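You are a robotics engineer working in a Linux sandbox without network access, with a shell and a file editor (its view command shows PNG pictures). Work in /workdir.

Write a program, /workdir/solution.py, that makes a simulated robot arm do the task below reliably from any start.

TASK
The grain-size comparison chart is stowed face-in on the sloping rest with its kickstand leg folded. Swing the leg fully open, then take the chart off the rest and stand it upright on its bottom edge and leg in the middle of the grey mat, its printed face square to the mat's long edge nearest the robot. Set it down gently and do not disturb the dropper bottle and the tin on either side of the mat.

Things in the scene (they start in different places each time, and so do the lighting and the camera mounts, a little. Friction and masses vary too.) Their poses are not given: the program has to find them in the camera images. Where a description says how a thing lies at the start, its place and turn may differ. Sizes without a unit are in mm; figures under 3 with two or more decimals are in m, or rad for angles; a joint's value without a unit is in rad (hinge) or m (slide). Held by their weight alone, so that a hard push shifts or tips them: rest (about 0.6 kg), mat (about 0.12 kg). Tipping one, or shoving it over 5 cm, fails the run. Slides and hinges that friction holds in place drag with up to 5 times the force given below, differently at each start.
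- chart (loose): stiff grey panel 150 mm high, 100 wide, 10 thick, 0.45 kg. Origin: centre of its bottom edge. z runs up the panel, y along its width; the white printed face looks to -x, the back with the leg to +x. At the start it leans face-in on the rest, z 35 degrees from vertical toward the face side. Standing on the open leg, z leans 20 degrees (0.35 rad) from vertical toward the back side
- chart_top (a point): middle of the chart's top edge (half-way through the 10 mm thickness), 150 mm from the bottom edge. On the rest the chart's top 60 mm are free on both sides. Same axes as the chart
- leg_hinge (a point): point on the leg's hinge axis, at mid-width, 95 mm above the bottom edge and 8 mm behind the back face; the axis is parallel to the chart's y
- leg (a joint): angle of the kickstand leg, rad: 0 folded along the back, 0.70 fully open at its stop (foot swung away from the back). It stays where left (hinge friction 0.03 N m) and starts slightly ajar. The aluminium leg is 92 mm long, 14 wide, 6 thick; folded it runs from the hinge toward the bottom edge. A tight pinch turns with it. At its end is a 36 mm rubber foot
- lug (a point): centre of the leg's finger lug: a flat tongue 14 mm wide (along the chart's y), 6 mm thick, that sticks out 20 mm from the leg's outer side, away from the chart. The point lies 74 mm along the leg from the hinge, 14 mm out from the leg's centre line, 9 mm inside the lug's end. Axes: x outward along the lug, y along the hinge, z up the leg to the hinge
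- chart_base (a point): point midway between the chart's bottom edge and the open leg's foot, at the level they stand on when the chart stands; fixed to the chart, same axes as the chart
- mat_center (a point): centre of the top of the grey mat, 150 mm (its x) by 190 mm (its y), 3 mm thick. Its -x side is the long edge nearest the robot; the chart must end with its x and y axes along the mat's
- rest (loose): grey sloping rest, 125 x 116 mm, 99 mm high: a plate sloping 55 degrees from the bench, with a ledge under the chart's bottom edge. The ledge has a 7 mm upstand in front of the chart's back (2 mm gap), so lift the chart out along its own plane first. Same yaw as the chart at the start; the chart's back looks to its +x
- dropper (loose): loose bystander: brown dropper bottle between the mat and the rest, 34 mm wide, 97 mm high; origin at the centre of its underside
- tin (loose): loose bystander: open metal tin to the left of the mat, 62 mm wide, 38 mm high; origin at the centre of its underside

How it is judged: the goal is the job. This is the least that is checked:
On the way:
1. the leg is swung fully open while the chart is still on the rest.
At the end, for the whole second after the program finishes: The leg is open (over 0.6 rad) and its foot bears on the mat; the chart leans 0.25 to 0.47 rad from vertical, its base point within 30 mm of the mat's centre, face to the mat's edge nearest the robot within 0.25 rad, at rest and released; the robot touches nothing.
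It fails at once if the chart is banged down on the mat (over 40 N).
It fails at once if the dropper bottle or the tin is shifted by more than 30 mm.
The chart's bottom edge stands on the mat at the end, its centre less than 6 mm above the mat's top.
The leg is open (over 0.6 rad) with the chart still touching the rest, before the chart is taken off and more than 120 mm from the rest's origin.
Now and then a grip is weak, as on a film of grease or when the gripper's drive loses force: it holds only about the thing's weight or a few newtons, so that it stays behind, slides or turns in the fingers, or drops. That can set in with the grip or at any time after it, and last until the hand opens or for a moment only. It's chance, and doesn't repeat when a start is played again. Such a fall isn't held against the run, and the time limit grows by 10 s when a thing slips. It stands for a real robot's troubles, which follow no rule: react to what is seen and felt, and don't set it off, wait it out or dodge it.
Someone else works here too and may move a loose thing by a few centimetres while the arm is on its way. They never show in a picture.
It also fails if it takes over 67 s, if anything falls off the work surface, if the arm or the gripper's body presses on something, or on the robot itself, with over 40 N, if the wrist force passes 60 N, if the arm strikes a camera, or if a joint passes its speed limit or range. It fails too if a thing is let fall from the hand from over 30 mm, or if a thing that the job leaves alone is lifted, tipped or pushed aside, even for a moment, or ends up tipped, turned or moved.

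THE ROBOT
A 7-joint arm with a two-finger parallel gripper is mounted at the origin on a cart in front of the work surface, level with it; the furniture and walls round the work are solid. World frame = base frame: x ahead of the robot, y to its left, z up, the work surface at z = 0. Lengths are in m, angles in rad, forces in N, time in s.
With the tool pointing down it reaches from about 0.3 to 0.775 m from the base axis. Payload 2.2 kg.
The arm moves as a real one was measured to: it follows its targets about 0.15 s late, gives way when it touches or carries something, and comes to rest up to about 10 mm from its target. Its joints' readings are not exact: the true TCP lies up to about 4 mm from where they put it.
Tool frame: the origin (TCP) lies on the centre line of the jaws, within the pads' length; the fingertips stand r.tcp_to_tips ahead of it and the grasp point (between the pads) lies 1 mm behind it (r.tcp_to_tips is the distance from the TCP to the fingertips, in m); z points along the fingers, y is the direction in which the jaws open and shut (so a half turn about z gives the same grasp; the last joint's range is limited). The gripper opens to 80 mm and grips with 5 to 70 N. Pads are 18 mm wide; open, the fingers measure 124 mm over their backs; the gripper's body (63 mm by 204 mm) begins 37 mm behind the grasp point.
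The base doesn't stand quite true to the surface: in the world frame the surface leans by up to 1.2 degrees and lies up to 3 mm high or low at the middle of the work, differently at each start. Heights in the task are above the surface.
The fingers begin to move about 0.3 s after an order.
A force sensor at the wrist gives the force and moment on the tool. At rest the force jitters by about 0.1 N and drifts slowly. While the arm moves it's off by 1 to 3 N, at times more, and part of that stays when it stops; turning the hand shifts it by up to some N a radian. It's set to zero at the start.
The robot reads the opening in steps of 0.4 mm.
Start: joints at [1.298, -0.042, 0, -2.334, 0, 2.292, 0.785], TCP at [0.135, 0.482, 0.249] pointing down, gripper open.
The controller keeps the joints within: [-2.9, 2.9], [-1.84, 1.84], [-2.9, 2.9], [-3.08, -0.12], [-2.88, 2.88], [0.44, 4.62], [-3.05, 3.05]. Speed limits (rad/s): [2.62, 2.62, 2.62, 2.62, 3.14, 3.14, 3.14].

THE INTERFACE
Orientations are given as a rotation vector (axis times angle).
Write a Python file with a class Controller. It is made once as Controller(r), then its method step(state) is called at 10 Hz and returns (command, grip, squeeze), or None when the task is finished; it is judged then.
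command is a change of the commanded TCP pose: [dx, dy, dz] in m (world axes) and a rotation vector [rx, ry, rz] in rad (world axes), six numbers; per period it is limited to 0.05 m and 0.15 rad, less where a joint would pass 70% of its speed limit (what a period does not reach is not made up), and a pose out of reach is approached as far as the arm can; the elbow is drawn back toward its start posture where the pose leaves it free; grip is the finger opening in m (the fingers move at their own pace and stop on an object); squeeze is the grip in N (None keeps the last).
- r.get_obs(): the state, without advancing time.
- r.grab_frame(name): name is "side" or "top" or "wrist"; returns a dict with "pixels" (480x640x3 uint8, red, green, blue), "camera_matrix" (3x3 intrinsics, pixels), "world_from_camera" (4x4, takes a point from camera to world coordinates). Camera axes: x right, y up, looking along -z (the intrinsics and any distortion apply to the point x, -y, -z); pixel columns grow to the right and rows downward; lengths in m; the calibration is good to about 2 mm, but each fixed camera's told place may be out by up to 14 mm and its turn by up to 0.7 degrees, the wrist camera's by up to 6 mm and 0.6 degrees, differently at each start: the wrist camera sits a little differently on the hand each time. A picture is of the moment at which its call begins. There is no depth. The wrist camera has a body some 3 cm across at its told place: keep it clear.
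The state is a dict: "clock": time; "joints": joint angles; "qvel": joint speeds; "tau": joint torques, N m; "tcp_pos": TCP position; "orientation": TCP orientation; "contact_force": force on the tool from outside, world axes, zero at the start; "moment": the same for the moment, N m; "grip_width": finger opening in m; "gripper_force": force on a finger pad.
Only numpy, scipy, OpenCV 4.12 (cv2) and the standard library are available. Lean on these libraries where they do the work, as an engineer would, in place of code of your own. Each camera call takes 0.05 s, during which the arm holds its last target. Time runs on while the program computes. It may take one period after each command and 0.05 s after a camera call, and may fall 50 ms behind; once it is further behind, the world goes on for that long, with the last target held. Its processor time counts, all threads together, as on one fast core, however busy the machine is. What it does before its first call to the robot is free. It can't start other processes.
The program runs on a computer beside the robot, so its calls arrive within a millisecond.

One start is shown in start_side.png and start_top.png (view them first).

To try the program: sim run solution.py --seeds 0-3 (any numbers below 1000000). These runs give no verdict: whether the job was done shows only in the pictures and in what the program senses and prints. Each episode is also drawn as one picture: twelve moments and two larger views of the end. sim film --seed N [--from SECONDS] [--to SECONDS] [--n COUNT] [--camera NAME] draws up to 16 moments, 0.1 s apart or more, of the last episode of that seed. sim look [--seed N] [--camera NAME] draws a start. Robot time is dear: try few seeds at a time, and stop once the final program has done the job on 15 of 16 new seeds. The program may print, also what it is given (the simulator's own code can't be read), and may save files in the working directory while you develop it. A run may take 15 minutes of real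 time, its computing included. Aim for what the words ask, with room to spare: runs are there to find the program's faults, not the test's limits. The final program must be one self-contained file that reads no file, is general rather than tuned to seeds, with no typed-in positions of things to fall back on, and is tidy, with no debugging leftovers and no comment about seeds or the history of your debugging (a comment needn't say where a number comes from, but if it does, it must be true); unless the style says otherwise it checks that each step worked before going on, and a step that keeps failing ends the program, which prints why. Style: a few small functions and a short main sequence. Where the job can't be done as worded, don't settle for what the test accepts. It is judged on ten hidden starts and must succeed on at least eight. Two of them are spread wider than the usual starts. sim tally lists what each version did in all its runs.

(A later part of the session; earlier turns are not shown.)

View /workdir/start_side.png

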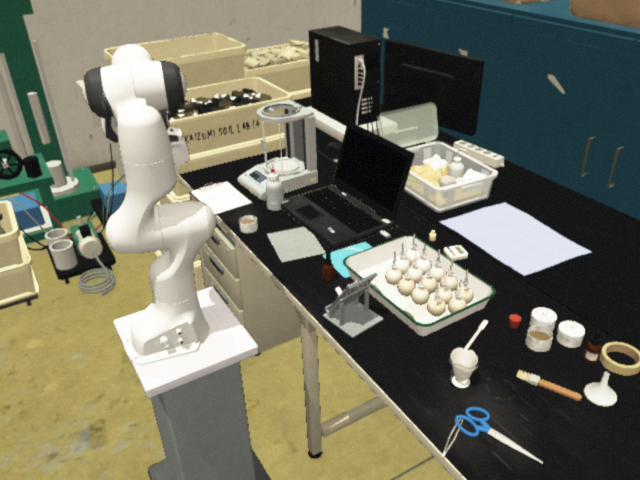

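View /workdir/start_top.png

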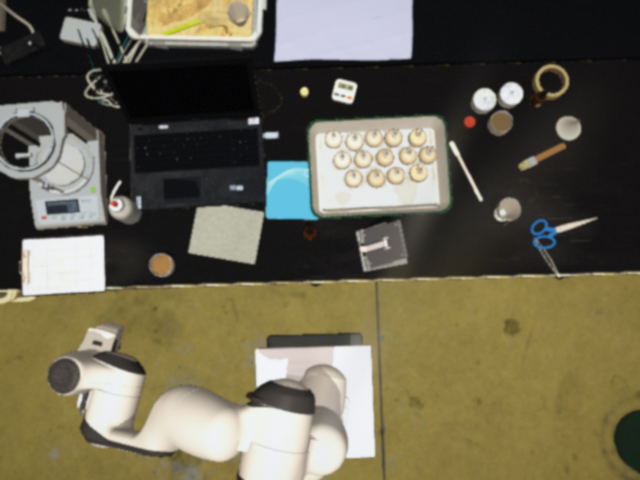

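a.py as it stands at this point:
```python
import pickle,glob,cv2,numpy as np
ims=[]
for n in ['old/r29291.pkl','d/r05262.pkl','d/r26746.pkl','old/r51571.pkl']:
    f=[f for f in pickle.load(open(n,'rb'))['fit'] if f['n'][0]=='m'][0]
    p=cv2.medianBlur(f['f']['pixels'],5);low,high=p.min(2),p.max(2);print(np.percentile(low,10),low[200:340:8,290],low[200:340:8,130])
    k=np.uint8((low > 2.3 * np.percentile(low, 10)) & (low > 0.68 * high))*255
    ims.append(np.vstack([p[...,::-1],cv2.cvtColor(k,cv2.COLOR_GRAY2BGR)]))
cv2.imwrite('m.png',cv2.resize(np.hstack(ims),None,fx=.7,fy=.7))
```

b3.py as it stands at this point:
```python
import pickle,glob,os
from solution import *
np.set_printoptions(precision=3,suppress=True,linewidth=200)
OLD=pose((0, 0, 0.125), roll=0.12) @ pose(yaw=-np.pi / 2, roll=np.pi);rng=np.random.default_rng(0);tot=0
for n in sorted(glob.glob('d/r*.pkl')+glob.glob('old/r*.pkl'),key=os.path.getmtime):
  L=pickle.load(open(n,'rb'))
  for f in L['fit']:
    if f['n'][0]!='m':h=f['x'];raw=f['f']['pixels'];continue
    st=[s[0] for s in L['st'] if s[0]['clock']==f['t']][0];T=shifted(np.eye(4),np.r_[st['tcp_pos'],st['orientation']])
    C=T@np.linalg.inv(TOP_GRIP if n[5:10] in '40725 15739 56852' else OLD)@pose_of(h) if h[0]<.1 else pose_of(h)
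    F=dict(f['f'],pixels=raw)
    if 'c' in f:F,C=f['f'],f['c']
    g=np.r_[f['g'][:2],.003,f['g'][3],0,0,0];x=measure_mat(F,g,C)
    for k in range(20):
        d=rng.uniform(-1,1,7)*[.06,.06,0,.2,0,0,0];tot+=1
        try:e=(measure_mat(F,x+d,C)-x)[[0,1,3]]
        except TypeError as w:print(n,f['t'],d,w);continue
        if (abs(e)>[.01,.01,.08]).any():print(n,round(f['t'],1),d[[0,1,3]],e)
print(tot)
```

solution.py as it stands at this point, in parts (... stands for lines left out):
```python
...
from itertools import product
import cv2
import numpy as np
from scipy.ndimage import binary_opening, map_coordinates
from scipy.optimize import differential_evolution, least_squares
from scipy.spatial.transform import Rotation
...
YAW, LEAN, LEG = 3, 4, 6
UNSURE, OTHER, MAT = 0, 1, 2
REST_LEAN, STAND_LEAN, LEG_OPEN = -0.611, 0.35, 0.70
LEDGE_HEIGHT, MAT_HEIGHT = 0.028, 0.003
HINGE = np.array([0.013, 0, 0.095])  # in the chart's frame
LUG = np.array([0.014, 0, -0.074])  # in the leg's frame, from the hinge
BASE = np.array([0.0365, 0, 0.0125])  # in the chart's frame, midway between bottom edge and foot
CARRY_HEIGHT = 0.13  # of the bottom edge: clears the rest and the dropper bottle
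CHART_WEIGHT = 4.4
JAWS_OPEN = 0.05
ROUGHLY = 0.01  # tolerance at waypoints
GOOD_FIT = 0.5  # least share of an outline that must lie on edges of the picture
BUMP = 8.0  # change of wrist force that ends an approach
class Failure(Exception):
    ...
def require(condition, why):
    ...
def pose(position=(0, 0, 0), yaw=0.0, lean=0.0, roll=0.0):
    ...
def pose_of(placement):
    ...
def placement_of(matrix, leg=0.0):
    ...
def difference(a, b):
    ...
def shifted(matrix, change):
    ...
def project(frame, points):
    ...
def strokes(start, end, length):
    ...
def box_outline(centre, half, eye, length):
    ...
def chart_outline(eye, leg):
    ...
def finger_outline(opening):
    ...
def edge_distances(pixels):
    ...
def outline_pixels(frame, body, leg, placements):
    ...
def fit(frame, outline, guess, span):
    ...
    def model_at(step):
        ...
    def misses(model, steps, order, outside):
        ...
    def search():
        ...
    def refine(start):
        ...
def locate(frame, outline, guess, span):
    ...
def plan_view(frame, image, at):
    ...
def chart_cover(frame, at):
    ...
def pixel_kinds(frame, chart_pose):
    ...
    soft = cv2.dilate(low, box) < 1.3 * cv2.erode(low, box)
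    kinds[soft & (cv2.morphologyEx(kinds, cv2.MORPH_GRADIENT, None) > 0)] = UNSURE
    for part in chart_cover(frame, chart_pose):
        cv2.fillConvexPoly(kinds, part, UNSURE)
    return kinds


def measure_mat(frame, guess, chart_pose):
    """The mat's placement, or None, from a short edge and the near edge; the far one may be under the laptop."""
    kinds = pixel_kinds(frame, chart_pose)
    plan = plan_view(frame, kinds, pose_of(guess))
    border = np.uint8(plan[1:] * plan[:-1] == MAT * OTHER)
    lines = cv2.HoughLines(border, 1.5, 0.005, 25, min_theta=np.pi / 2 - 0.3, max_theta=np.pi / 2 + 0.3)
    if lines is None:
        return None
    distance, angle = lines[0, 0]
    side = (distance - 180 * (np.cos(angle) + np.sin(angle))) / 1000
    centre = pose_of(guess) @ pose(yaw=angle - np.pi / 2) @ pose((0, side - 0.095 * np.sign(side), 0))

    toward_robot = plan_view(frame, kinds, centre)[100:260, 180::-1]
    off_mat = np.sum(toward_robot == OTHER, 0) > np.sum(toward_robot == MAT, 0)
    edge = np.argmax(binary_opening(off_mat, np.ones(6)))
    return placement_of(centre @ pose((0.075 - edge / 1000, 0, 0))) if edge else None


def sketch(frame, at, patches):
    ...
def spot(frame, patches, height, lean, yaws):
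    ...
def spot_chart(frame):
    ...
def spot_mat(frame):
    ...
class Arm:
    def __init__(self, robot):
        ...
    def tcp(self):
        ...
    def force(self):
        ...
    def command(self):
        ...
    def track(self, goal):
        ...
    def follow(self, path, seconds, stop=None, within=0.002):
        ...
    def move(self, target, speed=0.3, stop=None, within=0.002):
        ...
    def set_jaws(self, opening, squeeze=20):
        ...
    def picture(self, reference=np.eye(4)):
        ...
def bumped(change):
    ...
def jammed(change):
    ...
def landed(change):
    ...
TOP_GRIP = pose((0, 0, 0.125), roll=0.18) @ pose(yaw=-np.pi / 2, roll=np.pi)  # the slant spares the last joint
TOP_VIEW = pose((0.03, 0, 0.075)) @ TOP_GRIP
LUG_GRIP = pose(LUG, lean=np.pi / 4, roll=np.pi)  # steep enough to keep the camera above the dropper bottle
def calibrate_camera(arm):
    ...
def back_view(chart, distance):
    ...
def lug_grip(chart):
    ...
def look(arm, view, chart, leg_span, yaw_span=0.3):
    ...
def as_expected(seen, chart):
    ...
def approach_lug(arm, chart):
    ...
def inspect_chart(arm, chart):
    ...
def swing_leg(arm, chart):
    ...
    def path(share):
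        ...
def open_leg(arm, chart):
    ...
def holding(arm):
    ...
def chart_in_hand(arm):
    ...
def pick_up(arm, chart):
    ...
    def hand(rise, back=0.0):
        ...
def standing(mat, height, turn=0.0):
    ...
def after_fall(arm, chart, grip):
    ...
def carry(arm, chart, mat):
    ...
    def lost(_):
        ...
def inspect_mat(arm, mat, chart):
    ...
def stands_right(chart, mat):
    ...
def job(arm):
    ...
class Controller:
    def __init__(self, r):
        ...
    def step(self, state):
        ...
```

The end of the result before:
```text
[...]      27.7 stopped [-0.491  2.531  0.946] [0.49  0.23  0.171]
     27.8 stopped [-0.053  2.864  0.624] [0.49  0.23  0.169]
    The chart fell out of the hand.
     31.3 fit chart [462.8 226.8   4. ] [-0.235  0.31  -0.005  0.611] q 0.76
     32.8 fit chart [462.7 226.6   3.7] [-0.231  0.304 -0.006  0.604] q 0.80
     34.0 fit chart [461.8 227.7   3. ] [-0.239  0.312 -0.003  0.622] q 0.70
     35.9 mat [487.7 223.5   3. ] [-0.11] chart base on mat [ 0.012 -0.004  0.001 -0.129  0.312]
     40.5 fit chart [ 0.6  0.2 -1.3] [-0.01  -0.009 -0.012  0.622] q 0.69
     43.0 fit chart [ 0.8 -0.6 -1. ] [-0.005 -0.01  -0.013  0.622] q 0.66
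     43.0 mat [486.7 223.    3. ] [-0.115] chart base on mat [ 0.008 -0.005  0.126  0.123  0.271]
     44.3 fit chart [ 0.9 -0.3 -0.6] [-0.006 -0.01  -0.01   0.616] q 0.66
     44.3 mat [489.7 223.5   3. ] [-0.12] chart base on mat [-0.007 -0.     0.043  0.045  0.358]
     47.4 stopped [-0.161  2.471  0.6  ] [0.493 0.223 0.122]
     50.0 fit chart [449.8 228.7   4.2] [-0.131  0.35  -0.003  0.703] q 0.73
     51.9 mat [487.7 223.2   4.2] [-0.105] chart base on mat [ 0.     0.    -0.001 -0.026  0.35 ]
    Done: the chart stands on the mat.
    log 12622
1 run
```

```bash
cd /workdir; cat > a.py <<'E'
import pickle
from solution import *
f=[f for f in pickle.load(open('d/r12622.pkl','rb'))['fit'] if f['n'][0]=='m'][0]
k=pixel_kinds(f['f'],f['c']);p=plan_view(f['f'],k,pose_of(f['g']))
cv2.imwrite('m.png',np.hstack([f['f']['pixels'][...,::-1]]+[cv2.cvtColor(a*120,cv2.COLOR_GRAY2BGR) for a in (k,cv2.resize(p,(427,480),interpolation=0))]))
E
python3 a.py
```

View /workdir/m.png

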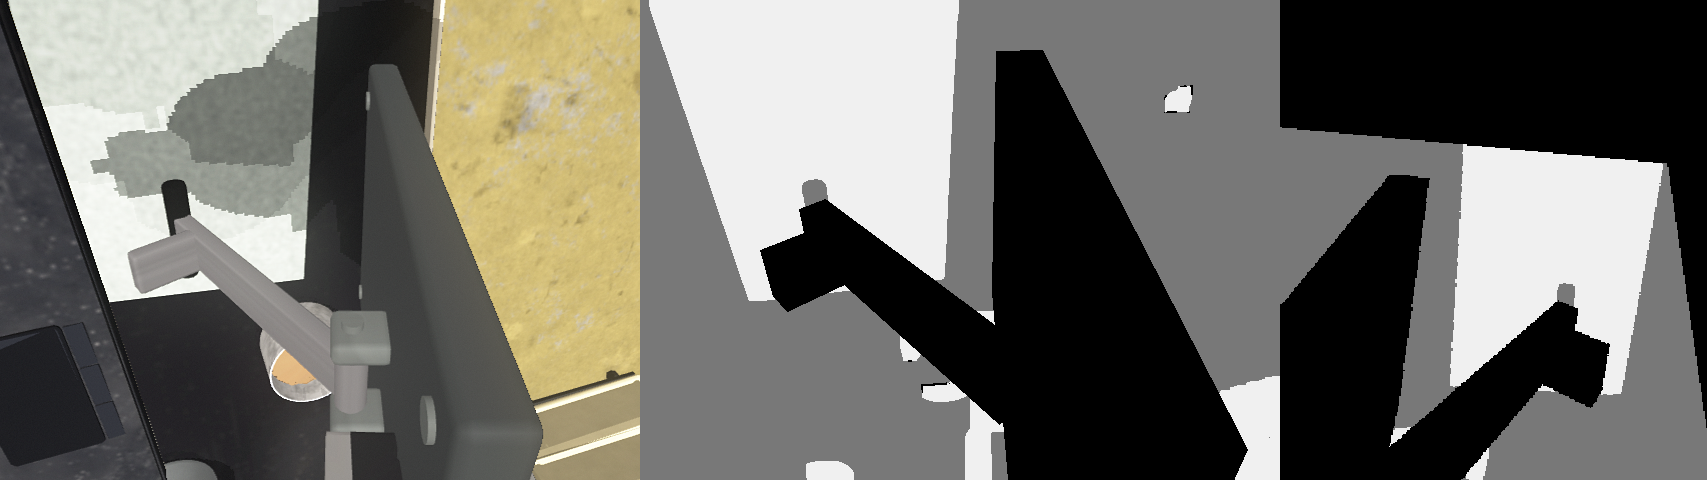

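```bash
cd /workdir; python3 - <<'E'
s=open('solution.py').read()
i=s.index("    border = np.uint8(plan[1:]");j=s.index("    distance, angle = lines")
s=s[:i]+'''    near_edge = np.rot90((plan[:, :-1] == OTHER) & (plan[:, 1:] == MAT))
    short_edge = plan[1:] * plan[:-1] == MAT * OTHER
    angle, play = np.pi / 2, 0.3
    for border, votes in ((near_edge, 90), (short_edge, 20)):  # the near edge sets the yaw if much of it shows
        lines = cv2.HoughLines(np.uint8(border), 1.5, 0.005, votes, min_theta=angle - play, max_theta=angle + play)
        if lines is not None:
            (distance, angle), play = lines[0, 0], 0.01
    if lines is None:
        return None
'''+s[j:].replace("    distance, angle = lines[0, 0]\n","")
open('solution.py','w').write(s)
E
python3 b3.py | cut -c1-110; python3 -c "
import pickle
from solution import *
for f in pickle.load(open('d/r12622.pkl','rb'))['fit']:
  if f['n'][0]=='m':print(measure_mat(f['f'],f['g'],f['c'])[:4])"
```

```text
old/r45077.pkl 28.025 [ 0.056 -0.058  0.     0.192  0.    -0.     0.   ] unsupported operand type(s) for -: 'N
old/r42285.pkl 44.425 [ 0.049  0.039  0.    -0.157 -0.     0.    -0.   ] unsupported operand type(s) for +: 'N
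old/r42285.pkl 44.425 [-0.051  0.022  0.     0.057 -0.     0.    -0.   ] unsupported operand type(s) for +: 'N
old/r42285.pkl 44.425 [ 0.008  0.043 -0.    -0.047 -0.    -0.    -0.   ] unsupported operand type(s) for +: 'N
old/r42285.pkl 44.425 [ 0.039 -0.    -0.     0.041  0.    -0.    -0.   ] unsupported operand type(s) for +: 'N
old/r42285.pkl 44.425 [-0.054 -0.028 -0.    -0.183  0.    -0.    -0.   ] unsupported operand type(s) for +: 'N
old/r42285.pkl 44.425 [ 0.05  -0.042 -0.     0.188  0.     0.     0.   ] unsupported operand type(s) for +: 'N
old/r42285.pkl 44.425 [-0.052  0.041 -0.    -0.043 -0.    -0.     0.   ] unsupported operand type(s) for +: 'N
old/r42285.pkl 44.425 [ 0.008  0.002  0.     0.151  0.    -0.    -0.   ] unsupported operand type(s) for +: 'N
old/r42285.pkl 44.425 [-0.023  0.007  0.    -0.024 -0.    -0.    -0.   ] unsupported operand type(s) for +: 'N
old/r42285.pkl 44.425 [-0.02   0.022  0.     0.065 -0.    -0.    -0.   ] unsupported operand type(s) for +: 'N
old/r42285.pkl 44.425 [ 0.001 -0.    -0.     0.13  -0.     0.    -0.   ] unsupported operand type(s) for +: 'N
old/r42285.pkl 44.425 [ 0.053 -0.047  0.    -0.192 -0.     0.    -0.   ] unsupported operand type(s) for +: 'N
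old/r42285.pkl 44.425 [ 0.052  0.052  0.    -0.042  0.    -0.    -0.   ] unsupported operand type(s) for +: 'N
old/r42285.pkl 44.425 [ 0.042  0.038 -0.     0.147  0.     0.    -0.   ] unsupported operand type(s) for +: 'N
old/r42285.pkl 44.425 [-0.034  0.042  0.    -0.141 -0.     0.    -0.   ] unsupported operand type(s) for +: 'N
old/r42285.pkl 44.425 [-0.02  -0.019  0.    -0.018  0.    -0.     0.   ] unsupported operand type(s) for +: 'N
old/r42285.pkl 44.425 [-0.026  0.032 -0.    -0.148 -0.     0.    -0.   ] unsupported operand type(s) for +: 'N
old/r42285.pkl 44.425 [-0.002 -0.047  0.    -0.162 -0.     0.    -0.   ] unsupported operand type(s) for +: 'N
old/r42285.pkl 44.425 [-0.053  0.012 -0.    -0.179  0.    -0.     0.   ] unsupported operand type(s) for +: 'N
old/r42285.pkl 44.425 [ 0.029 -0.036 -0.    -0.131 -0.    -0.     0.   ] unsupported operand type(s) for +: 'N
old/r68256.pkl 26.25 [-0.059  0.059  0.    -0.102 -0.     0.     0.   ] unsupported operand type(s) for -: 'No
old/r81390.pkl 27.6 [-0.006 -0.017  0.145] [ 0.004 -0.007 -0.15 ]
old/r81390.pkl 27.6 [-0.018 -0.011 -0.157] [ 0.005 -0.006 -0.187]
old/r81390.pkl 27.6 [-0.02  -0.028 -0.2  ] [ 0.005 -0.006 -0.185]
old/r81390.pkl 27.6 [-0.035  0.038 -0.043] [ 0.005 -0.005 -0.198]
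old/r81390.pkl 27.6 [-0.041  0.002 -0.183] [ 0.006 -0.005 -0.203]
old/r81390.pkl 27.6 [-0.02  -0.039 -0.014] [ 0.006 -0.005 -0.204]
old/r81390.pkl 27.6 [-0.05  -0.03  -0.179] [ 0.005 -0.005 -0.194]
old/r81390.pkl 27.6 [-0.001 -0.008  0.015] [ 0.007 -0.005 -0.215]
old/r81390.pkl 27.6 [-0.047  0.012  0.138] [ 0.004 -0.007 -0.152]
old/r81390.pkl 27.6 [ 0.038  0.007 -0.     0.122  0.     0.     0.   ] unsupported operand type(s) for -: 'Non
old/r81390.pkl 27.6 [ 0.003  0.025 -0.     0.127 -0.     0.     0.   ] unsupported operand type(s) for -: 'Non
old/r81390.pkl 27.6 [-0.04  -0.041 -0.046] [ 0.006 -0.005 -0.196]
old/r81390.pkl 27.6 [ 0.019  0.016  0.     0.064 -0.    -0.    -0.   ] unsupported operand type(s) for -: 'Non
old/r81390.pkl 27.6 [ 0.04   0.047  0.     0.113 -0.     0.     0.   ] unsupported operand type(s) for -: 'Non
old/r81390.pkl 27.6 [-0.025  0.059 -0.067] [ 0.006 -0.005 -0.212]
old/r81390.pkl 27.6 [ 0.018 -0.01  -0.    -0.152  0.     0.     0.   ] unsupported operand type(s) for -: 'Non
old/r81390.pkl 27.6 [ 0.052 -0.029 -0.     0.164  0.    -0.    -0.   ] unsupported operand type(s) for -: 'Non
old/r81390.pkl 27.6 [-0.001  0.013 -0.    -0.107 -0.     0.    -0.   ] unsupported operand type(s) for -: 'Non
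old/r81390.pkl 27.6 [ 0.03   0.025 -0.     0.032 -0.    -0.     0.   ] unsupported operand type(s) for -: 'Non
old/r81390.pkl 27.6 [-0.023  0.027  0.136] [ 0.004 -0.007 -0.159]
old/r26746.pkl 25.8667 [ 0.04   0.058 -0.    -0.013 -0.     0.     0.   ] unsupported operand type(s) for -: '
1700
[ 0.48746034  0.22357447  0.003      -0.10000005]
[ 0.48786239  0.22332389  0.00304005 -0.09000018]
[ 0.48666594  0.22301784  0.00304005 -0.11500027]
[ 0.48974639  0.22350482  0.00304005 -0.12000039]
[ 0.48770187  0.2231875   0.00418842 -0.1050004 ]
```

```bash
cd /workdir; python3 - <<'E'
s=open('solution.py').read()
i=s.index("    near_edge = np.rot90");j=s.index("    side = (distance")
s=s[:i]+'''    short_edge = plan[1:] * plan[:-1] == MAT * OTHER
    line = level_line(short_edge, 55)
    if line is None:  # mostly behind the leg, so take the yaw from the near edge
        near = level_line(np.rot90((plan[:, :-1] == OTHER) & (plan[:, 1:] == MAT)), 100)
        line = near and level_line(short_edge, 15, near[1], 0.01)
    if line is None:
        return None
    distance, angle = line
'''+s[j:]
s=s.replace("def measure_mat",'''def level_line(border, votes, angle=np.pi / 2, play=0.3):
    """Distance and angle of the strongest line that runs roughly across the image, or None."""
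    lines = cv2.HoughLines(np.uint8(border), 1.5, 0.005, votes, min_theta=angle - play, max_theta=angle + play)
    return None if lines is None else tuple(lines[0, 0])


def measure_mat''')
open('solution.py','w').write(s)
E
python3 b3.py | cut -c1-110; python3 -c "
import pickle
from solution import *
for f in pickle.load(open('d/r12622.pkl','rb'))['fit']:
  if f['n'][0]=='m':print(measure_mat(f['f'],f['g'],f['c'])[:4])"
```

```text
old/r45077.pkl 28.025 [ 0.016 -0.028 -0.    -0.193  0.     0.     0.   ] unsupported operand type(s) for +: 'N
old/r45077.pkl 28.025 [ 0.028  0.005  0.     0.126 -0.     0.    -0.   ] unsupported operand type(s) for +: 'N
old/r45077.pkl 28.025 [ 0.028 -0.039  0.     0.017 -0.    -0.    -0.   ] unsupported operand type(s) for +: 'N
old/r45077.pkl 28.025 [-0.045  0.02   0.     0.046 -0.     0.     0.   ] unsupported operand type(s) for +: 'N
old/r45077.pkl 28.025 [ 0.022  0.018  0.    -0.044 -0.     0.     0.   ] unsupported operand type(s) for +: 'N
old/r45077.pkl 28.025 [-0.023 -0.002  0.     0.174 -0.     0.    -0.   ] unsupported operand type(s) for +: 'N
old/r45077.pkl 28.025 [ 0.011 -0.019 -0.     0.156 -0.     0.    -0.   ] unsupported operand type(s) for +: 'N
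old/r45077.pkl 28.025 [ 0.04   0.034 -0.     0.151 -0.    -0.    -0.   ] unsupported operand type(s) for +: 'N
old/r45077.pkl 28.025 [-0.006  0.036 -0.    -0.179 -0.    -0.    -0.   ] unsupported operand type(s) for +: 'N
old/r45077.pkl 28.025 [ 0.01  -0.024  0.    -0.12   0.    -0.    -0.   ] unsupported operand type(s) for +: 'N
old/r45077.pkl 28.025 [ 0.015  0.051 -0.     0.182 -0.    -0.     0.   ] unsupported operand type(s) for +: 'N
old/r45077.pkl 28.025 [ 0.059  0.054 -0.     0.103 -0.     0.     0.   ] unsupported operand type(s) for +: 'N
old/r45077.pkl 28.025 [-0.01   0.028  0.     0.173 -0.     0.     0.   ] unsupported operand type(s) for +: 'N
old/r45077.pkl 28.025 [ 0.056 -0.058  0.     0.192  0.    -0.     0.   ] unsupported operand type(s) for +: 'N
old/r45077.pkl 28.025 [ 0.047  0.039 -0.    -0.107  0.     0.    -0.   ] unsupported operand type(s) for +: 'N
old/r45077.pkl 28.025 [ 0.005 -0.007  0.    -0.184  0.     0.    -0.   ] unsupported operand type(s) for +: 'N
old/r45077.pkl 28.025 [ 0.026 -0.058  0.     0.005  0.    -0.     0.   ] unsupported operand type(s) for +: 'N
old/r45077.pkl 28.025 [-0.052 -0.019 -0.     0.186  0.    -0.    -0.   ] unsupported operand type(s) for +: 'N
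old/r45077.pkl 28.025 [ 0.047 -0.033 -0.    -0.085  0.     0.     0.   ] unsupported operand type(s) for +: 'N
old/r45077.pkl 28.025 [ 0.007 -0.025 -0.     0.127  0.     0.    -0.   ] unsupported operand type(s) for +: 'N
old/r37850.pkl 27.8667 [ 0.015  0.047 -0.    -0.14  -0.    -0.     0.   ] unsupported operand type(s) for -: '
old/r37850.pkl 27.8667 [-0.04   0.037 -0.    -0.05  -0.    -0.    -0.   ] unsupported operand type(s) for -: '
old/r37850.pkl 27.8667 [-0.033 -0.026  0.    -0.033 -0.     0.     0.   ] unsupported operand type(s) for -: '
old/r37850.pkl 27.8667 [ 0.019 -0.05   0.     0.094  0.     0.    -0.   ] unsupported operand type(s) for -: '
old/r37850.pkl 27.8667 [-0.002  0.025 -0.     0.156 -0.    -0.     0.   ] unsupported operand type(s) for -: '
old/r37850.pkl 27.8667 [-0.038 -0.009 -0.    -0.152 -0.     0.    -0.   ] unsupported operand type(s) for -: '
old/r37850.pkl 27.8667 [ 0.02   0.03  -0.     0.076 -0.     0.     0.   ] unsupported operand type(s) for -: '
old/r37850.pkl 27.8667 [-0.004 -0.033  0.    -0.153 -0.     0.    -0.   ] unsupported operand type(s) for -: '
old/r37850.pkl 27.8667 [-0.003  0.039 -0.     0.141  0.    -0.    -0.   ] unsupported operand type(s) for -: '
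old/r37850.pkl 27.8667 [-0.025 -0.012  0.    -0.171  0.    -0.    -0.   ] unsupported operand type(s) for -: '
old/r37850.pkl 27.8667 [ 0.054 -0.056 -0.    -0.189  0.    -0.     0.   ] unsupported operand type(s) for -: '
old/r37850.pkl 27.8667 [ 0.035 -0.02  -0.     0.09  -0.    -0.    -0.   ] unsupported operand type(s) for -: '
old/r37850.pkl 29.7833 [-0.056 -0.038  0.    -0.194  0.    -0.     0.   ] unsupported operand type(s) for -: '
old/r42285.pkl 44.425 [-0.052  0.041 -0.    -0.043 -0.    -0.     0.   ] unsupported operand type(s) for -: 'N
old/r42285.pkl 44.425 [-0.053  0.012 -0.    -0.179  0.    -0.     0.   ] unsupported operand type(s) for -: 'N
old/r43927.pkl 37.425 [-0.004  0.007 -0.     0.102  0.     0.     0.   ] unsupported operand type(s) for +: 'N
old/r43927.pkl 37.425 [-0.012 -0.046  0.    -0.062  0.     0.     0.   ] unsupported operand type(s) for +: 'N
old/r43927.pkl 37.425 [ 0.049 -0.058  0.    -0.161  0.     0.    -0.   ] unsupported operand type(s) for +: 'N
old/r43927.pkl 37.425 [-0.044  0.04   0.     0.193  0.     0.     0.   ] unsupported operand type(s) for +: 'N
old/r43927.pkl 37.425 [-0.059  0.034 -0.    -0.157  0.    -0.     0.   ] unsupported operand type(s) for +: 'N
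old/r43927.pkl 37.425 [-0.058 -0.04   0.     0.044 -0.     0.     0.   ] unsupported operand type(s) for +: 'N
old/r43927.pkl 37.425 [-0.026  0.003  0.     0.081 -0.     0.    -0.   ] unsupported operand type(s) for +: 'N
old/r43927.pkl 37.425 [ 0.039 -0.006  0.     0.168  0.     0.    -0.   ] unsupported operand type(s) for +: 'N
old/r43927.pkl 37.425 [ 0.05  -0.042 -0.     0.059  0.    -0.    -0.   ] unsupported operand type(s) for +: 'N
old/r43927.pkl 37.425 [-0.016  0.042 -0.     0.156 -0.     0.     0.   ] unsupported operand type(s) for +: 'N
old/r43927.pkl 37.425 [-0.053  0.005 -0.     0.081  0.    -0.     0.   ] unsupported operand type(s) for +: 'N
old/r43927.pkl 37.425 [-0.039 -0.002 -0.    -0.077 -0.     0.    -0.   ] unsupported operand type(s) for +: 'N
old/r43927.pkl 37.425 [ 0.004  0.018  0.    -0.083 -0.    -0.     0.   ] unsupported operand type(s) for +: 'N
old/r43927.pkl 37.425 [ 0.045  0.019  0.    -0.187 -0.    -0.    -0.   ] unsupported operand type(s) for +: 'N
old/r43927.pkl 37.425 [ 0.055 -0.04  -0.    -0.078  0.    -0.     0.   ] unsupported operand type(s) for +: 'N
old/r43927.pkl 37.425 [ 0.023 -0.007  0.    -0.07   0.     0.    -0.   ] unsupported operand type(s) for +: 'N
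old/r43927.pkl 37.425 [-0.018  0.008  0.     0.113 -0.    -0.    -0.   ] unsupported operand type(s) for +: 'N
old/r43927.pkl 37.425 [-0.055  0.01  -0.     0.063  0.    -0.    -0.   ] unsupported operand type(s) for +: 'N
old/r43927.pkl 37.425 [-0.055  0.058 -0.    -0.19  -0.    -0.     0.   ] unsupported operand type(s) for +: 'N
old/r43927.pkl 37.425 [-0.042 -0.019 -0.     0.173 -0.     0.     0.   ] unsupported operand type(s) for +: 'N
old/r36821.pkl 25.5583 [-0.033  0.011  0.     0.097 -0.     0.    -0.   ] unsupported operand type(s) for +: '
old/r36821.pkl 25.5583 [-0.007 -0.016  0.    -0.151 -0.     0.    -0.   ] unsupported operand type(s) for +: '
old/r36821.pkl 25.5583 [-0.017  0.051 -0.     0.14  -0.    -0.     0.   ] unsupported operand type(s) for +: '
old/r36821.pkl 25.5583 [ 0.013 -0.033  0.    -0.052  0.    -0.    -0.   ] unsupported operand type(s) for +: '
old/r36821.pkl 25.5583 [ 0.039  0.025 -0.     0.011 -0.     0.    -0.   ] unsupported operand type(s) for +: '
old/r36821.pkl 25.5583 [-0.023  0.047 -0.     0.071 -0.     0.     0.   ] unsupported operand type(s) for +: '
old/r36821.pkl 25.5583 [ 0.008  0.059  0.    -0.032 -0.     0.     0.   ] unsupported operand type(s) for +: '
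old/r36821.pkl 25.5583 [-0.011  0.054  0.     0.044 -0.     0.    -0.   ] unsupported operand type(s) for +: '
old/r36821.pkl 25.5583 [-0.001 -0.005 -0.    -0.056  0.     0.    -0.   ] unsupported operand type(s) for +: '
old/r36821.pkl 25.5583 [-0.055 -0.007  0.     0.067  0.    -0.     0.   ] unsupported operand type(s) for +: '
old/r36821.pkl 25.5583 [-0.052  0.014  0.    -0.055 -0.    -0.    -0.   ] unsupported operand type(s) for +: '
old/r36821.pkl 25.5583 [ 0.019 -0.06  -0.     0.009 -0.    -0.    -0.   ] unsupported operand type(s) for +: '
old/r36821.pkl 25.5583 [ 0.006  0.029 -0.     0.147  0.     0.    -0.   ] unsupported operand type(s) for +: '
old/r36821.pkl 25.5583 [-0.008 -0.052  0.    -0.139  0.     0.    -0.   ] unsupported operand type(s) for +: '
old/r36821.pkl 25.5583 [-0.05   0.008 -0.    -0.153 -0.    -0.    -0.   ] unsupported operand type(s) for +: '
old/r36821.pkl 25.5583 [-0.028  0.058  0.     0.089  0.    -0.     0.   ] unsupported operand type(s) for +: '
old/r36821.pkl 25.5583 [-0.05   0.021 -0.     0.136  0.     0.    -0.   ] unsupported operand type(s) for +: '
old/r36821.pkl 25.5583 [-0.017  0.053  0.     0.149  0.    -0.    -0.   ] unsupported operand type(s) for +: '
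old/r36821.pkl 25.5583 [ 0.051 -0.049 -0.     0.163 -0.     0.    -0.   ] unsupported operand type(s) for +: '
old/r36821.pkl 25.5583 [-0.009 -0.038  0.     0.173  0.     0.    -0.   ] unsupported operand type(s) for +: '
old/r39562.pkl 25.9833 [-0.054  0.004 -0.    -0.059 -0.    -0.     0.   ] unsupported operand type(s) for -: '
old/r51192.pkl 26.5333 [ 0.008 -0.024 -0.     0.177 -0.     0.     0.   ] unsupported operand type(s) for -: '
old/r51192.pkl 26.5333 [ 0.047 -0.048  0.     0.081 -0.    -0.    -0.   ] unsupported operand type(s) for -: '
old/r51192.pkl 26.5333 [ 0.039  0.038  0.     0.031  0.    -0.    -0.   ] unsupported operand type(s) for -: '
old/r51571.pkl 26.4583 [ 0.033 -0.003  0.    -0.05   0.    -0.    -0.   ] unsupported operand type(s) for +: '
old/r51571.pkl 26.4583 [-0.    -0.039 -0.    -0.058 -0.     0.     0.   ] unsupported operand type(s) for +: '
old/r51571.pkl 26.4583 [-0.008  0.009 -0.    -0.067 -0.     0.    -0.   ] unsupported operand type(s) for +: '
old/r51571.pkl 26.4583 [-0.048  0.008 -0.    -0.085  0.     0.     0.   ] unsupported operand type(s) for +: '
old/r51571.pkl 26.4583 [-0.06   0.012  0.    -0.127 -0.    -0.     0.   ] unsupported operand type(s) for +: '
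old/r51571.pkl 26.4583 [ 0.052  0.036 -0.     0.112  0.    -0.    -0.   ] unsupported operand type(s) for +: '
old/r51571.pkl 26.4583 [-0.044  0.057  0.    -0.117  0.    -0.    -0.   ] unsupported operand type(s) for +: '
old/r51571.pkl 26.4583 [-0.042  0.008 -0.     0.135  0.     0.     0.   ] unsupported operand type(s) for +: '
old/r51571.pkl 26.4583 [-0.046 -0.021 -0.    -0.054 -0.     0.    -0.   ] unsupported operand type(s) for +: '
old/r51571.pkl 26.4583 [ 0.025 -0.013  0.     0.063  0.    -0.    -0.   ] unsupported operand type(s) for +: '
old/r51571.pkl 26.4583 [-0.02   0.057  0.    -0.068 -0.    -0.    -0.   ] unsupported operand type(s) for +: '
old/r51571.pkl 26.4583 [ 0.037 -0.031  0.     0.18  -0.     0.    -0.   ] unsupported operand type(s) for +: '
old/r51571.pkl 26.4583 [ 0.046  0.027  0.    -0.058 -0.     0.     0.   ] unsupported operand type(s) for +: '
old/r51571.pkl 26.4583 [ 0.043 -0.045 -0.    -0.11  -0.    -0.    -0.   ] unsupported operand type(s) for +: '
old/r51571.pkl 26.4583 [-0.023  0.059  0.     0.036  0.     0.    -0.   ] unsupported operand type(s) for +: '
old/r51571.pkl 26.4583 [ 0.002 -0.054  0.    -0.057  0.    -0.     0.   ] unsupported operand type(s) for +: '
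old/r51571.pkl 26.4583 [-0.008 -0.041  0.     0.186 -0.    -0.     0.   ] unsupported operand type(s) for +: '
old/r51571.pkl 26.4583 [-0.014  0.001  0.     0.033  0.    -0.     0.   ] unsupported operand type(s) for +: '
old/r51571.pkl 26.4583 [-0.05   0.045  0.    -0.067 -0.     0.    -0.   ] unsupported operand type(s) for +: '
old/r51571.pkl 26.4583 [-0.016  0.006 -0.     0.022  0.    -0.    -0.   ] unsupported operand type(s) for +: '
old/r68256.pkl 26.25 [-0.059  0.059  0.    -0.102 -0.     0.     0.   ] unsupported operand type(s) for -: 'No
old/r81390.pkl 27.6 [-0.006 -0.017 -0.     0.145  0.     0.     0.   ] unsupported operand type(s) for -: 'Non
old/r81390.pkl 27.6 [-0.018 -0.011  0.    -0.157 -0.     0.    -0.   ] unsupported operand type(s) for -: 'Non
old/r81390.pkl 27.6 [-0.02  -0.028  0.    -0.2   -0.     0.    -0.   ] unsupported operand type(s) for -: 'Non
old/r81390.pkl 27.6 [-0.035  0.038  0.    -0.043 -0.    -0.     0.   ] unsupported operand type(s) for -: 'Non
old/r81390.pkl 27.6 [-0.041  0.002 -0.    -0.183  0.    -0.     0.   ] unsupported operand type(s) for -: 'Non
old/r81390.pkl 27.6 [-0.02  -0.039  0.    -0.014  0.     0.     0.   ] unsupported operand type(s) for -: 'Non
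old/r81390.pkl 27.6 [-0.05  -0.03  -0.    -0.179  0.    -0.     0.   ] unsupported operand type(s) for -: 'Non
old/r81390.pkl 27.6 [-0.001 -0.008  0.     0.015 -0.    -0.    -0.   ] unsupported operand type(s) for -: 'Non
old/r81390.pkl 27.6 [-0.047  0.012  0.     0.138  0.     0.     0.   ] unsupported operand type(s) for -: 'Non
old/r81390.pkl 27.6 [ 0.038  0.007 -0.     0.122  0.     0.     0.   ] unsupported operand type(s) for -: 'Non
old/r81390.pkl 27.6 [ 0.003  0.025 -0.     0.127 -0.     0.     0.   ] unsupported operand type(s) for -: 'Non
old/r81390.pkl 27.6 [-0.04  -0.041 -0.    -0.046 -0.     0.     0.   ] unsupported operand type(s) for -: 'Non
old/r81390.pkl 27.6 [ 0.019  0.016  0.     0.064 -0.    -0.    -0.   ] unsupported operand type(s) for -: 'Non
old/r81390.pkl 27.6 [ 0.04   0.047  0.     0.113 -0.     0.     0.   ] unsupported operand type(s) for -: 'Non
old/r81390.pkl 27.6 [-0.025  0.059 -0.    -0.067  0.    -0.    -0.   ] unsupported operand type(s) for -: 'Non
old/r81390.pkl 27.6 [ 0.018 -0.01  -0.    -0.152  0.     0.     0.   ] unsupported operand type(s) for -: 'Non
old/r81390.pkl 27.6 [ 0.052 -0.029 -0.     0.164  0.    -0.    -0.   ] unsupported operand type(s) for -: 'Non
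old/r81390.pkl 27.6 [-0.001  0.013 -0.    -0.107 -0.     0.    -0.   ] unsupported operand type(s) for -: 'Non
old/r81390.pkl 27.6 [ 0.03   0.025 -0.     0.032 -0.    -0.     0.   ] unsupported operand type(s) for -: 'Non
old/r81390.pkl 27.6 [-0.023  0.027 -0.     0.136  0.     0.     0.   ] unsupported operand type(s) for -: 'Non
old/r40725.pkl 50.025 [-0.034  0.046  0.    -0.117  0.     0.    -0.   ] unsupported operand type(s) for +: 'N
old/r40725.pkl 50.025 [0.001 0.047 0.    0.153 0.    0.    0.   ] unsupported operand type(s) for +: 'NoneType
old/r40725.pkl 50.025 [ 0.058 -0.043 -0.    -0.149 -0.    -0.    -0.   ] unsupported operand type(s) for +: 'N
old/r40725.pkl 50.025 [ 0.    -0.01   0.    -0.121 -0.    -0.     0.   ] unsupported operand type(s) for +: 'N
old/r40725.pkl 50.025 [-0.039 -0.026  0.    -0.005 -0.     0.    -0.   ] unsupported operand type(s) for +: 'N
old/r40725.pkl 50.025 [-0.022  0.038  0.     0.18  -0.    -0.    -0.   ] unsupported operand type(s) for +: 'N
old/r40725.pkl 50.025 [ 0.015 -0.02  -0.     0.015 -0.    -0.    -0.   ] unsupported operand type(s) for +: 'N
old/r40725.pkl 50.025 [ 0.049  0.006 -0.    -0.141  0.    -0.     0.   ] unsupported operand type(s) for +: 'N
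old/r40725.pkl 50.025 [-0.056 -0.014  0.    -0.053 -0.    -0.    -0.   ] unsupported operand type(s) for +: 'N
old/r40725.pkl 50.025 [ 0.009  0.054  0.     0.06   0.    -0.     0.   ] unsupported operand type(s) for +: 'N
old/r40725.pkl 50.025 [ 0.003 -0.052 -0.     0.187 -0.     0.    -0.   ] unsupported operand type(s) for +: 'N
old/r40725.pkl 50.025 [-0.041 -0.029 -0.     0.033 -0.    -0.     0.   ] unsupported operand type(s) for +: 'N
old/r40725.pkl 50.025 [-0.046  0.018 -0.    -0.038 -0.     0.     0.   ] unsupported operand type(s) for +: 'N
old/r40725.pkl 50.025 [ 0.031 -0.021  0.    -0.075  0.    -0.     0.   ] unsupported operand type(s) for +: 'N
old/r40725.pkl 50.025 [-0.049  0.054  0.     0.076 -0.     0.     0.   ] unsupported operand type(s) for +: 'N
old/r40725.pkl 50.025 [-0.044  0.021  0.     0.053 -0.     0.     0.   ] unsupported operand type(s) for +: 'N
old/r40725.pkl 50.025 [ 0.009  0.012 -0.    -0.138  0.    -0.    -0.   ] unsupported operand type(s) for +: 'N
old/r40725.pkl 50.025 [ 0.008  0.056  0.     0.002  0.    -0.    -0.   ] unsupported operand type(s) for +: 'N
old/r40725.pkl 50.025 [ 0.008  0.045  0.     0.149 -0.     0.    -0.   ] unsupported operand type(s) for +: 'N
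old/r40725.pkl 50.025 [ 0.014  0.034 -0.     0.084  0.     0.     0.   ] unsupported operand type(s) for +: 'N
old/r15739.pkl 53.25 [ 0.04  -0.041 -0.     0.027  0.    -0.    -0.   ] unsupported operand type(s) for -: 'No
old/r15739.pkl 53.25 [-0.059  0.004  0.    -0.166  0.    -0.     0.   ] unsupported operand type(s) for -: 'No
old/r15739.pkl 53.25 [-0.029  0.054 -0.     0.069 -0.    -0.    -0.   ] unsupported operand type(s) for -: 'No
old/r15739.pkl 53.25 [ 0.046  0.01   0.    -0.144 -0.     0.    -0.   ] unsupported operand type(s) for -: 'No
old/r15739.pkl 53.25 [ 0.012 -0.034 -0.    -0.159  0.    -0.     0.   ] unsupported operand type(s) for -: 'No
old/r15739.pkl 53.25 [-0.047 -0.057 -0.    -0.06   0.    -0.     0.   ] unsupported operand type(s) for -: 'No
old/r15739.pkl 53.25 [ 0.026  0.058  0.     0.124  0.    -0.    -0.   ] unsupported operand type(s) for -: 'No
old/r15739.pkl 53.25 [ 0.038 -0.004 -0.    -0.165 -0.    -0.    -0.   ] unsupported operand type(s) for -: 'No
old/r15739.pkl 53.25 [ 0.024  0.033 -0.    -0.128 -0.    -0.    -0.   ] unsupported operand type(s) for -: 'No
old/r15739.pkl 53.25 [ 0.043 -0.025  0.    -0.154  0.    -0.    -0.   ] unsupported operand type(s) for -: 'No
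old/r15739.pkl 53.25 [ 0.039  0.034  0.    -0.188  0.    -0.    -0.   ] unsupported operand type(s) for -: 'No
old/r15739.pkl 53.25 [ 0.049  0.018  0.    -0.173 -0.     0.     0.   ] unsupported operand type(s) for -: 'No
old/r15739.pkl 53.25 [-0.016  0.013 -0.     0.032 -0.    -0.    -0.   ] unsupported operand type(s) for -: 'No
old/r56852.pkl 41.8167 [-0.05  -0.04  -0.    -0.062  0.    -0.     0.   ] unsupported operand type(s) for +: '
old/r56852.pkl 41.8167 [-0.037  0.002 -0.    -0.023 -0.    -0.     0.   ] unsupported operand type(s) for +: '
old/r56852.pkl 41.8167 [ 0.008  0.048 -0.    -0.058 -0.    -0.     0.   ] unsupported operand type(s) for +: '
old/r56852.pkl 41.8167 [ 0.025  0.012 -0.    -0.122  0.     0.    -0.   ] unsupported operand type(s) for +: '
old/r56852.pkl 41.8167 [-0.041  0.036  0.     0.061 -0.     0.    -0.   ] unsupported operand type(s) for +: '
old/r56852.pkl 41.8167 [-0.001  0.06  -0.     0.075 -0.     0.     0.   ] unsupported operand type(s) for +: '
old/r56852.pkl 41.8167 [ 0.01   0.028 -0.    -0.098  0.    -0.     0.   ] unsupported operand type(s) for +: '
old/r56852.pkl 41.8167 [-0.005 -0.054 -0.     0.167  0.     0.    -0.   ] unsupported operand type(s) for +: '
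old/r56852.pkl 41.8167 [ 0.022 -0.056  0.     0.014  0.     0.     0.   ] unsupported operand type(s) for +: '
old/r56852.pkl 41.8167 [ 0.049 -0.011  0.     0.196  0.    -0.    -0.   ] unsupported operand type(s) for +: '
old/r56852.pkl 41.8167 [ 0.041  0.035 -0.    -0.172  0.    -0.    -0.   ] unsupported operand type(s) for +: '
old/r56852.pkl 41.8167 [-0.013 -0.058  0.    -0.153  0.    -0.     0.   ] unsupported operand type(s) for +: '
old/r56852.pkl 41.8167 [ 0.041  0.028 -0.    -0.008 -0.    -0.     0.   ] unsupported operand type(s) for +: '
old/r56852.pkl 41.8167 [ 0.027  0.01  -0.    -0.129  0.    -0.     0.   ] unsupported operand type(s) for +: '
old/r56852.pkl 41.8167 [-0.039  0.041 -0.     0.015  0.     0.     0.   ] unsupported operand type(s) for +: '
old/r56852.pkl 41.8167 [-0.035  0.036  0.    -0.117 -0.    -0.    -0.   ] unsupported operand type(s) for +: '
old/r56852.pkl 41.8167 [ 0.006 -0.032 -0.    -0.03   0.     0.    -0.   ] unsupported operand type(s) for +: '
old/r56852.pkl 41.8167 [ 0.059 -0.023 -0.     0.02  -0.     0.    -0.   ] unsupported operand type(s) for +: '
old/r56852.pkl 41.8167 [-0.032  0.031  0.    -0.046  0.     0.     0.   ] unsupported operand type(s) for +: '
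old/r56852.pkl 41.8167 [ 0.003 -0.052  0.     0.161 -0.    -0.    -0.   ] unsupported operand type(s) for +: '
old/r85111.pkl 26.45 [ 0.018  0.028 -0.     0.082  0.     0.    -0.   ] unsupported operand type(s) for -: 'No
old/r85111.pkl 26.45 [-0.047  0.026 -0.     0.184 -0.     0.     0.   ] unsupported operand type(s) for -: 'No
old/r85111.pkl 26.45 [ 0.016  0.016  0.     0.022 -0.     0.     0.   ] unsupported operand type(s) for -: 'No
old/r85111.pkl 26.45 [ 0.023  0.055 -0.    -0.19   0.    -0.     0.   ] unsupported operand type(s) for -: 'No
old/r85111.pkl 26.45 [ 0.051  0.028 -0.     0.079  0.    -0.     0.   ] unsupported operand type(s) for -: 'No
old/r85111.pkl 26.45 [ 0.006 -0.033 -0.    -0.15  -0.    -0.     0.   ] unsupported operand type(s) for -: 'No
old/r85111.pkl 26.45 [ 0.003 -0.012 -0.    -0.098  0.     0.    -0.   ] unsupported operand type(s) for -: 'No
old/r85111.pkl 26.45 [ 0.002  0.031  0.     0.028  0.    -0.     0.   ] unsupported operand type(s) for -: 'No
old/r22995.pkl 28.0917 [-0.028  0.03   0.    -0.173  0.    -0.     0.   ] unsupported operand type(s) for -: '
old/r26746.pkl 25.8667 [ 0.04   0.058 -0.    -0.013 -0.     0.     0.   ] unsupported operand type(s) for -: '
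d/r56309.pkl 26.8 [-0.002 -0.038  0.    -0.015 -0.     0.     0.   ] unsupported operand type(s) for +: 'NoneT
d/r56309.pkl 26.8 [ 0.019 -0.013  0.     0.175 -0.    -0.     0.   ] unsupported operand type(s) for +: 'NoneT
d/r56309.pkl 26.8 [ 0.01   0.056 -0.    -0.148 -0.     0.    -0.   ] unsupported operand type(s) for +: 'NoneT
d/r56309.pkl 26.8 [ 0.016 -0.012 -0.     0.035  0.    -0.     0.   ] unsupported operand type(s) for +: 'NoneT
d/r56309.pkl 26.8 [ 0.033 -0.058 -0.     0.164 -0.    -0.    -0.   ] unsupported operand type(s) for +: 'NoneT
d/r56309.pkl 26.8 [-0.015 -0.013 -0.     0.098 -0.     0.     0.   ] unsupported operand type(s) for +: 'NoneT
d/r56309.pkl 26.8 [ 0.039 -0.031 -0.    -0.053 -0.     0.     0.   ] unsupported operand type(s) for +: 'NoneT
d/r56309.pkl 26.8 [ 0.013  0.057 -0.     0.049  0.     0.    -0.   ] unsupported operand type(s) for +: 'NoneT
d/r56309.pkl 26.8 [ 0.024  0.034  0.    -0.191 -0.     0.    -0.   ] unsupported operand type(s) for +: 'NoneT
d/r56309.pkl 26.8 [ 0.013  0.046 -0.     0.192 -0.    -0.     0.   ] unsupported operand type(s) for +: 'NoneT
d/r56309.pkl 26.8 [ 0.006 -0.007 -0.    -0.007  0.    -0.    -0.   ] unsupported operand type(s) for +: 'NoneT
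d/r56309.pkl 26.8 [ 0.001 -0.046  0.    -0.162 -0.    -0.     0.   ] unsupported operand type(s) for +: 'NoneT
d/r56309.pkl 26.8 [ 0.039 -0.02   0.     0.193  0.     0.    -0.   ] unsupported operand type(s) for +: 'NoneT
d/r56309.pkl 26.8 [ 0.007  0.014 -0.    -0.168 -0.     0.    -0.   ] unsupported operand type(s) for +: 'NoneT
d/r56309.pkl 26.8 [ 0.004  0.03   0.     0.158 -0.    -0.    -0.   ] unsupported operand type(s) for +: 'NoneT
d/r56309.pkl 26.8 [ 0.05   0.004  0.    -0.057  0.    -0.    -0.   ] unsupported operand type(s) for +: 'NoneT
d/r56309.pkl 26.8 [ 0.003  0.028 -0.    -0.032  0.    -0.    -0.   ] unsupported operand type(s) for +: 'NoneT
d/r56309.pkl 26.8 [ 0.031  0.044 -0.     0.127  0.     0.     0.   ] unsupported operand type(s) for +: 'NoneT
d/r56309.pkl 26.8 [-0.01  -0.053  0.    -0.17  -0.     0.    -0.   ] unsupported operand type(s) for +: 'NoneT
d/r56309.pkl 26.8 [-0.016  0.017  0.     0.193 -0.    -0.     0.   ] unsupported operand type(s) for +: 'NoneT
d/r64890.pkl 44.4333 [-0.051  0.008  0.    -0.191 -0.    -0.     0.   ] unsupported operand type(s) for -: 'No
d/r12622.pkl 42.9583 [-0.055 -0.046 -0.    -0.073 -0.    -0.     0.   ] unsupported operand type(s) for +: 'No
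d/r12622.pkl 42.9583 [ 0.01  -0.007 -0.    -0.007  0.    -0.    -0.   ] unsupported operand type(s) for +: 'No
d/r12622.pkl 42.9583 [ 0.037 -0.005 -0.     0.125 -0.     0.     0.   ] unsupported operand type(s) for +: 'No
d/r12622.pkl 42.9583 [-0.04   0.023  0.     0.186  0.     0.     0.   ] unsupported operand type(s) for +: 'No
d/r12622.pkl 42.9583 [-0.029  0.053 -0.     0.199 -0.     0.     0.   ] unsupported operand type(s) for +: 'No
d/r12622.pkl 42.9583 [ 0.025  0.034  0.    -0.09   0.     0.     0.   ] unsupported operand type(s) for +: 'No
d/r12622.pkl 42.9583 [ 0.003 -0.008 -0.     0.173 -0.    -0.    -0.   ] unsupported operand type(s) for +: 'No
d/r12622.pkl 42.9583 [ 0.033 -0.018  0.    -0.163  0.    -0.     0.   ] unsupported operand type(s) for +: 'No
d/r12622.pkl 42.9583 [-0.032 -0.026  0.     0.041  0.     0.    -0.   ] unsupported operand type(s) for +: 'No
d/r12622.pkl 42.9583 [ 0.037 -0.024  0.     0.135  0.     0.    -0.   ] unsupported operand type(s) for +: 'No
d/r12622.pkl 42.9583 [-0.033  0.054  0.     0.125 -0.    -0.     0.   ] unsupported operand type(s) for +: 'No
d/r12622.pkl 42.9583 [-0.055 -0.048  0.     0.176  0.     0.     0.   ] unsupported operand type(s) for +: 'No
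d/r12622.pkl 42.9583 [ 0.037 -0.054 -0.     0.134  0.    -0.    -0.   ] unsupported operand type(s) for +: 'No
d/r12622.pkl 42.9583 [-0.04  -0.059 -0.     0.16  -0.    -0.    -0.   ] unsupported operand type(s) for +: 'No
d/r12622.pkl 42.9583 [ 0.033 -0.038  0.    -0.046  0.    -0.    -0.   ] unsupported operand type(s) for +: 'No
d/r12622.pkl 42.9583 [ 0.006  0.036 -0.    -0.138 -0.    -0.    -0.   ] unsupported operand type(s) for +: 'No
d/r12622.pkl 42.9583 [ 0.035  0.048  0.     0.136 -0.     0.    -0.   ] unsupported operand type(s) for +: 'No
d/r12622.pkl 42.9583 [ 0.057  0.025  0.    -0.061  0.    -0.     0.   ] unsupported operand type(s) for +: 'No
d/r12622.pkl 42.9583 [-0.039 -0.058  0.    -0.098  0.     0.     0.   ] unsupported operand type(s) for +: 'No
d/r12622.pkl 42.9583 [ 0.046  0.049  0.    -0.148  0.    -0.    -0.   ] unsupported operand type(s) for +: 'No
d/r12622.pkl 44.275 [ 0.014 -0.041 -0.     0.068 -0.    -0.     0.   ] unsupported operand type(s) for +: 'Non
d/r12622.pkl 44.275 [-0.039 -0.001 -0.     0.139  0.    -0.    -0.   ] unsupported operand type(s) for +: 'Non
d/r12622.pkl 44.275 [-0.006  0.014  0.    -0.05   0.    -0.    -0.   ] unsupported operand type(s) for +: 'Non
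d/r12622.pkl 44.275 [-0.058 -0.017 -0.    -0.009 -0.     0.     0.   ] unsupported operand type(s) for +: 'Non
d/r12622.pkl 44.275 [ 0.022 -0.021 -0.    -0.072 -0.    -0.    -0.   ] unsupported operand type(s) for +: 'Non
d/r12622.pkl 44.275 [ 0.03   0.06  -0.     0.122  0.     0.     0.   ] unsupported operand type(s) for +: 'Non
d/r12622.pkl 44.275 [ 0.019 -0.007 -0.     0.101 -0.     0.    -0.   ] unsupported operand type(s) for +: 'Non
d/r12622.pkl 44.275 [-0.021 -0.039  0.     0.044  0.    -0.    -0.   ] unsupported operand type(s) for +: 'Non
d/r12622.pkl 44.275 [-0.047  0.056 -0.    -0.19  -0.    -0.    -0.   ] unsupported operand type(s) for +: 'Non
d/r12622.pkl 44.275 [-0.053  0.048  0.    -0.085 -0.    -0.    -0.   ] unsupported operand type(s) for +: 'Non
d/r12622.pkl 44.275 [-0.009  0.001 -0.     0.013  0.     0.    -0.   ] unsupported operand type(s) for +: 'Non
d/r12622.pkl 44.275 [ 0.019 -0.023 -0.    -0.167  0.     0.    -0.   ] unsupported operand type(s) for +: 'Non
d/r12622.pkl 44.275 [ 0.021 -0.031 -0.     0.172 -0.     0.    -0.   ] unsupported operand type(s) for +: 'Non
d/r12622.pkl 44.275 [-0.03  -0.024 -0.     0.169  0.    -0.     0.   ] unsupported operand type(s) for +: 'Non
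d/r12622.pkl 44.275 [-0.001  0.043  0.     0.128 -0.     0.     0.   ] unsupported operand type(s) for +: 'Non
d/r12622.pkl 44.275 [ 0.014  0.041 -0.     0.034  0.     0.    -0.   ] unsupported operand type(s) for +: 'Non
d/r12622.pkl 44.275 [ 0.041 -0.039  0.    -0.183 -0.     0.     0.   ] unsupported operand type(s) for +: 'Non
d/r12622.pkl 44.275 [-0.017  0.039  0.    -0.016  0.    -0.    -0.   ] unsupported operand type(s) for +: 'Non
d/r12622.pkl 44.275 [ 0.015  0.012  0.    -0.052 -0.    -0.    -0.   ] unsupported operand type(s) for +: 'Non
d/r12622.pkl 44.275 [-0.019 -0.057 -0.     0.135 -0.     0.     0.   ] unsupported operand type(s) for +: 'Non
1700
[ 0.48746034  0.22357447  0.003      -0.10000005]
[ 0.48773366  0.22354656  0.00304005 -0.11000016]
Traceback (most recent call last):
  File "<string>", line 5, in <module>
    if f['n'][0]=='m':print(measure_mat(f['f'],f['g'],f['c'])[:4])
                            ~~~~~~~~~~~~~~~~~~~~~~~~~~~~~~~~~^^^^
TypeError: 'NoneType' object is not subscriptable
```

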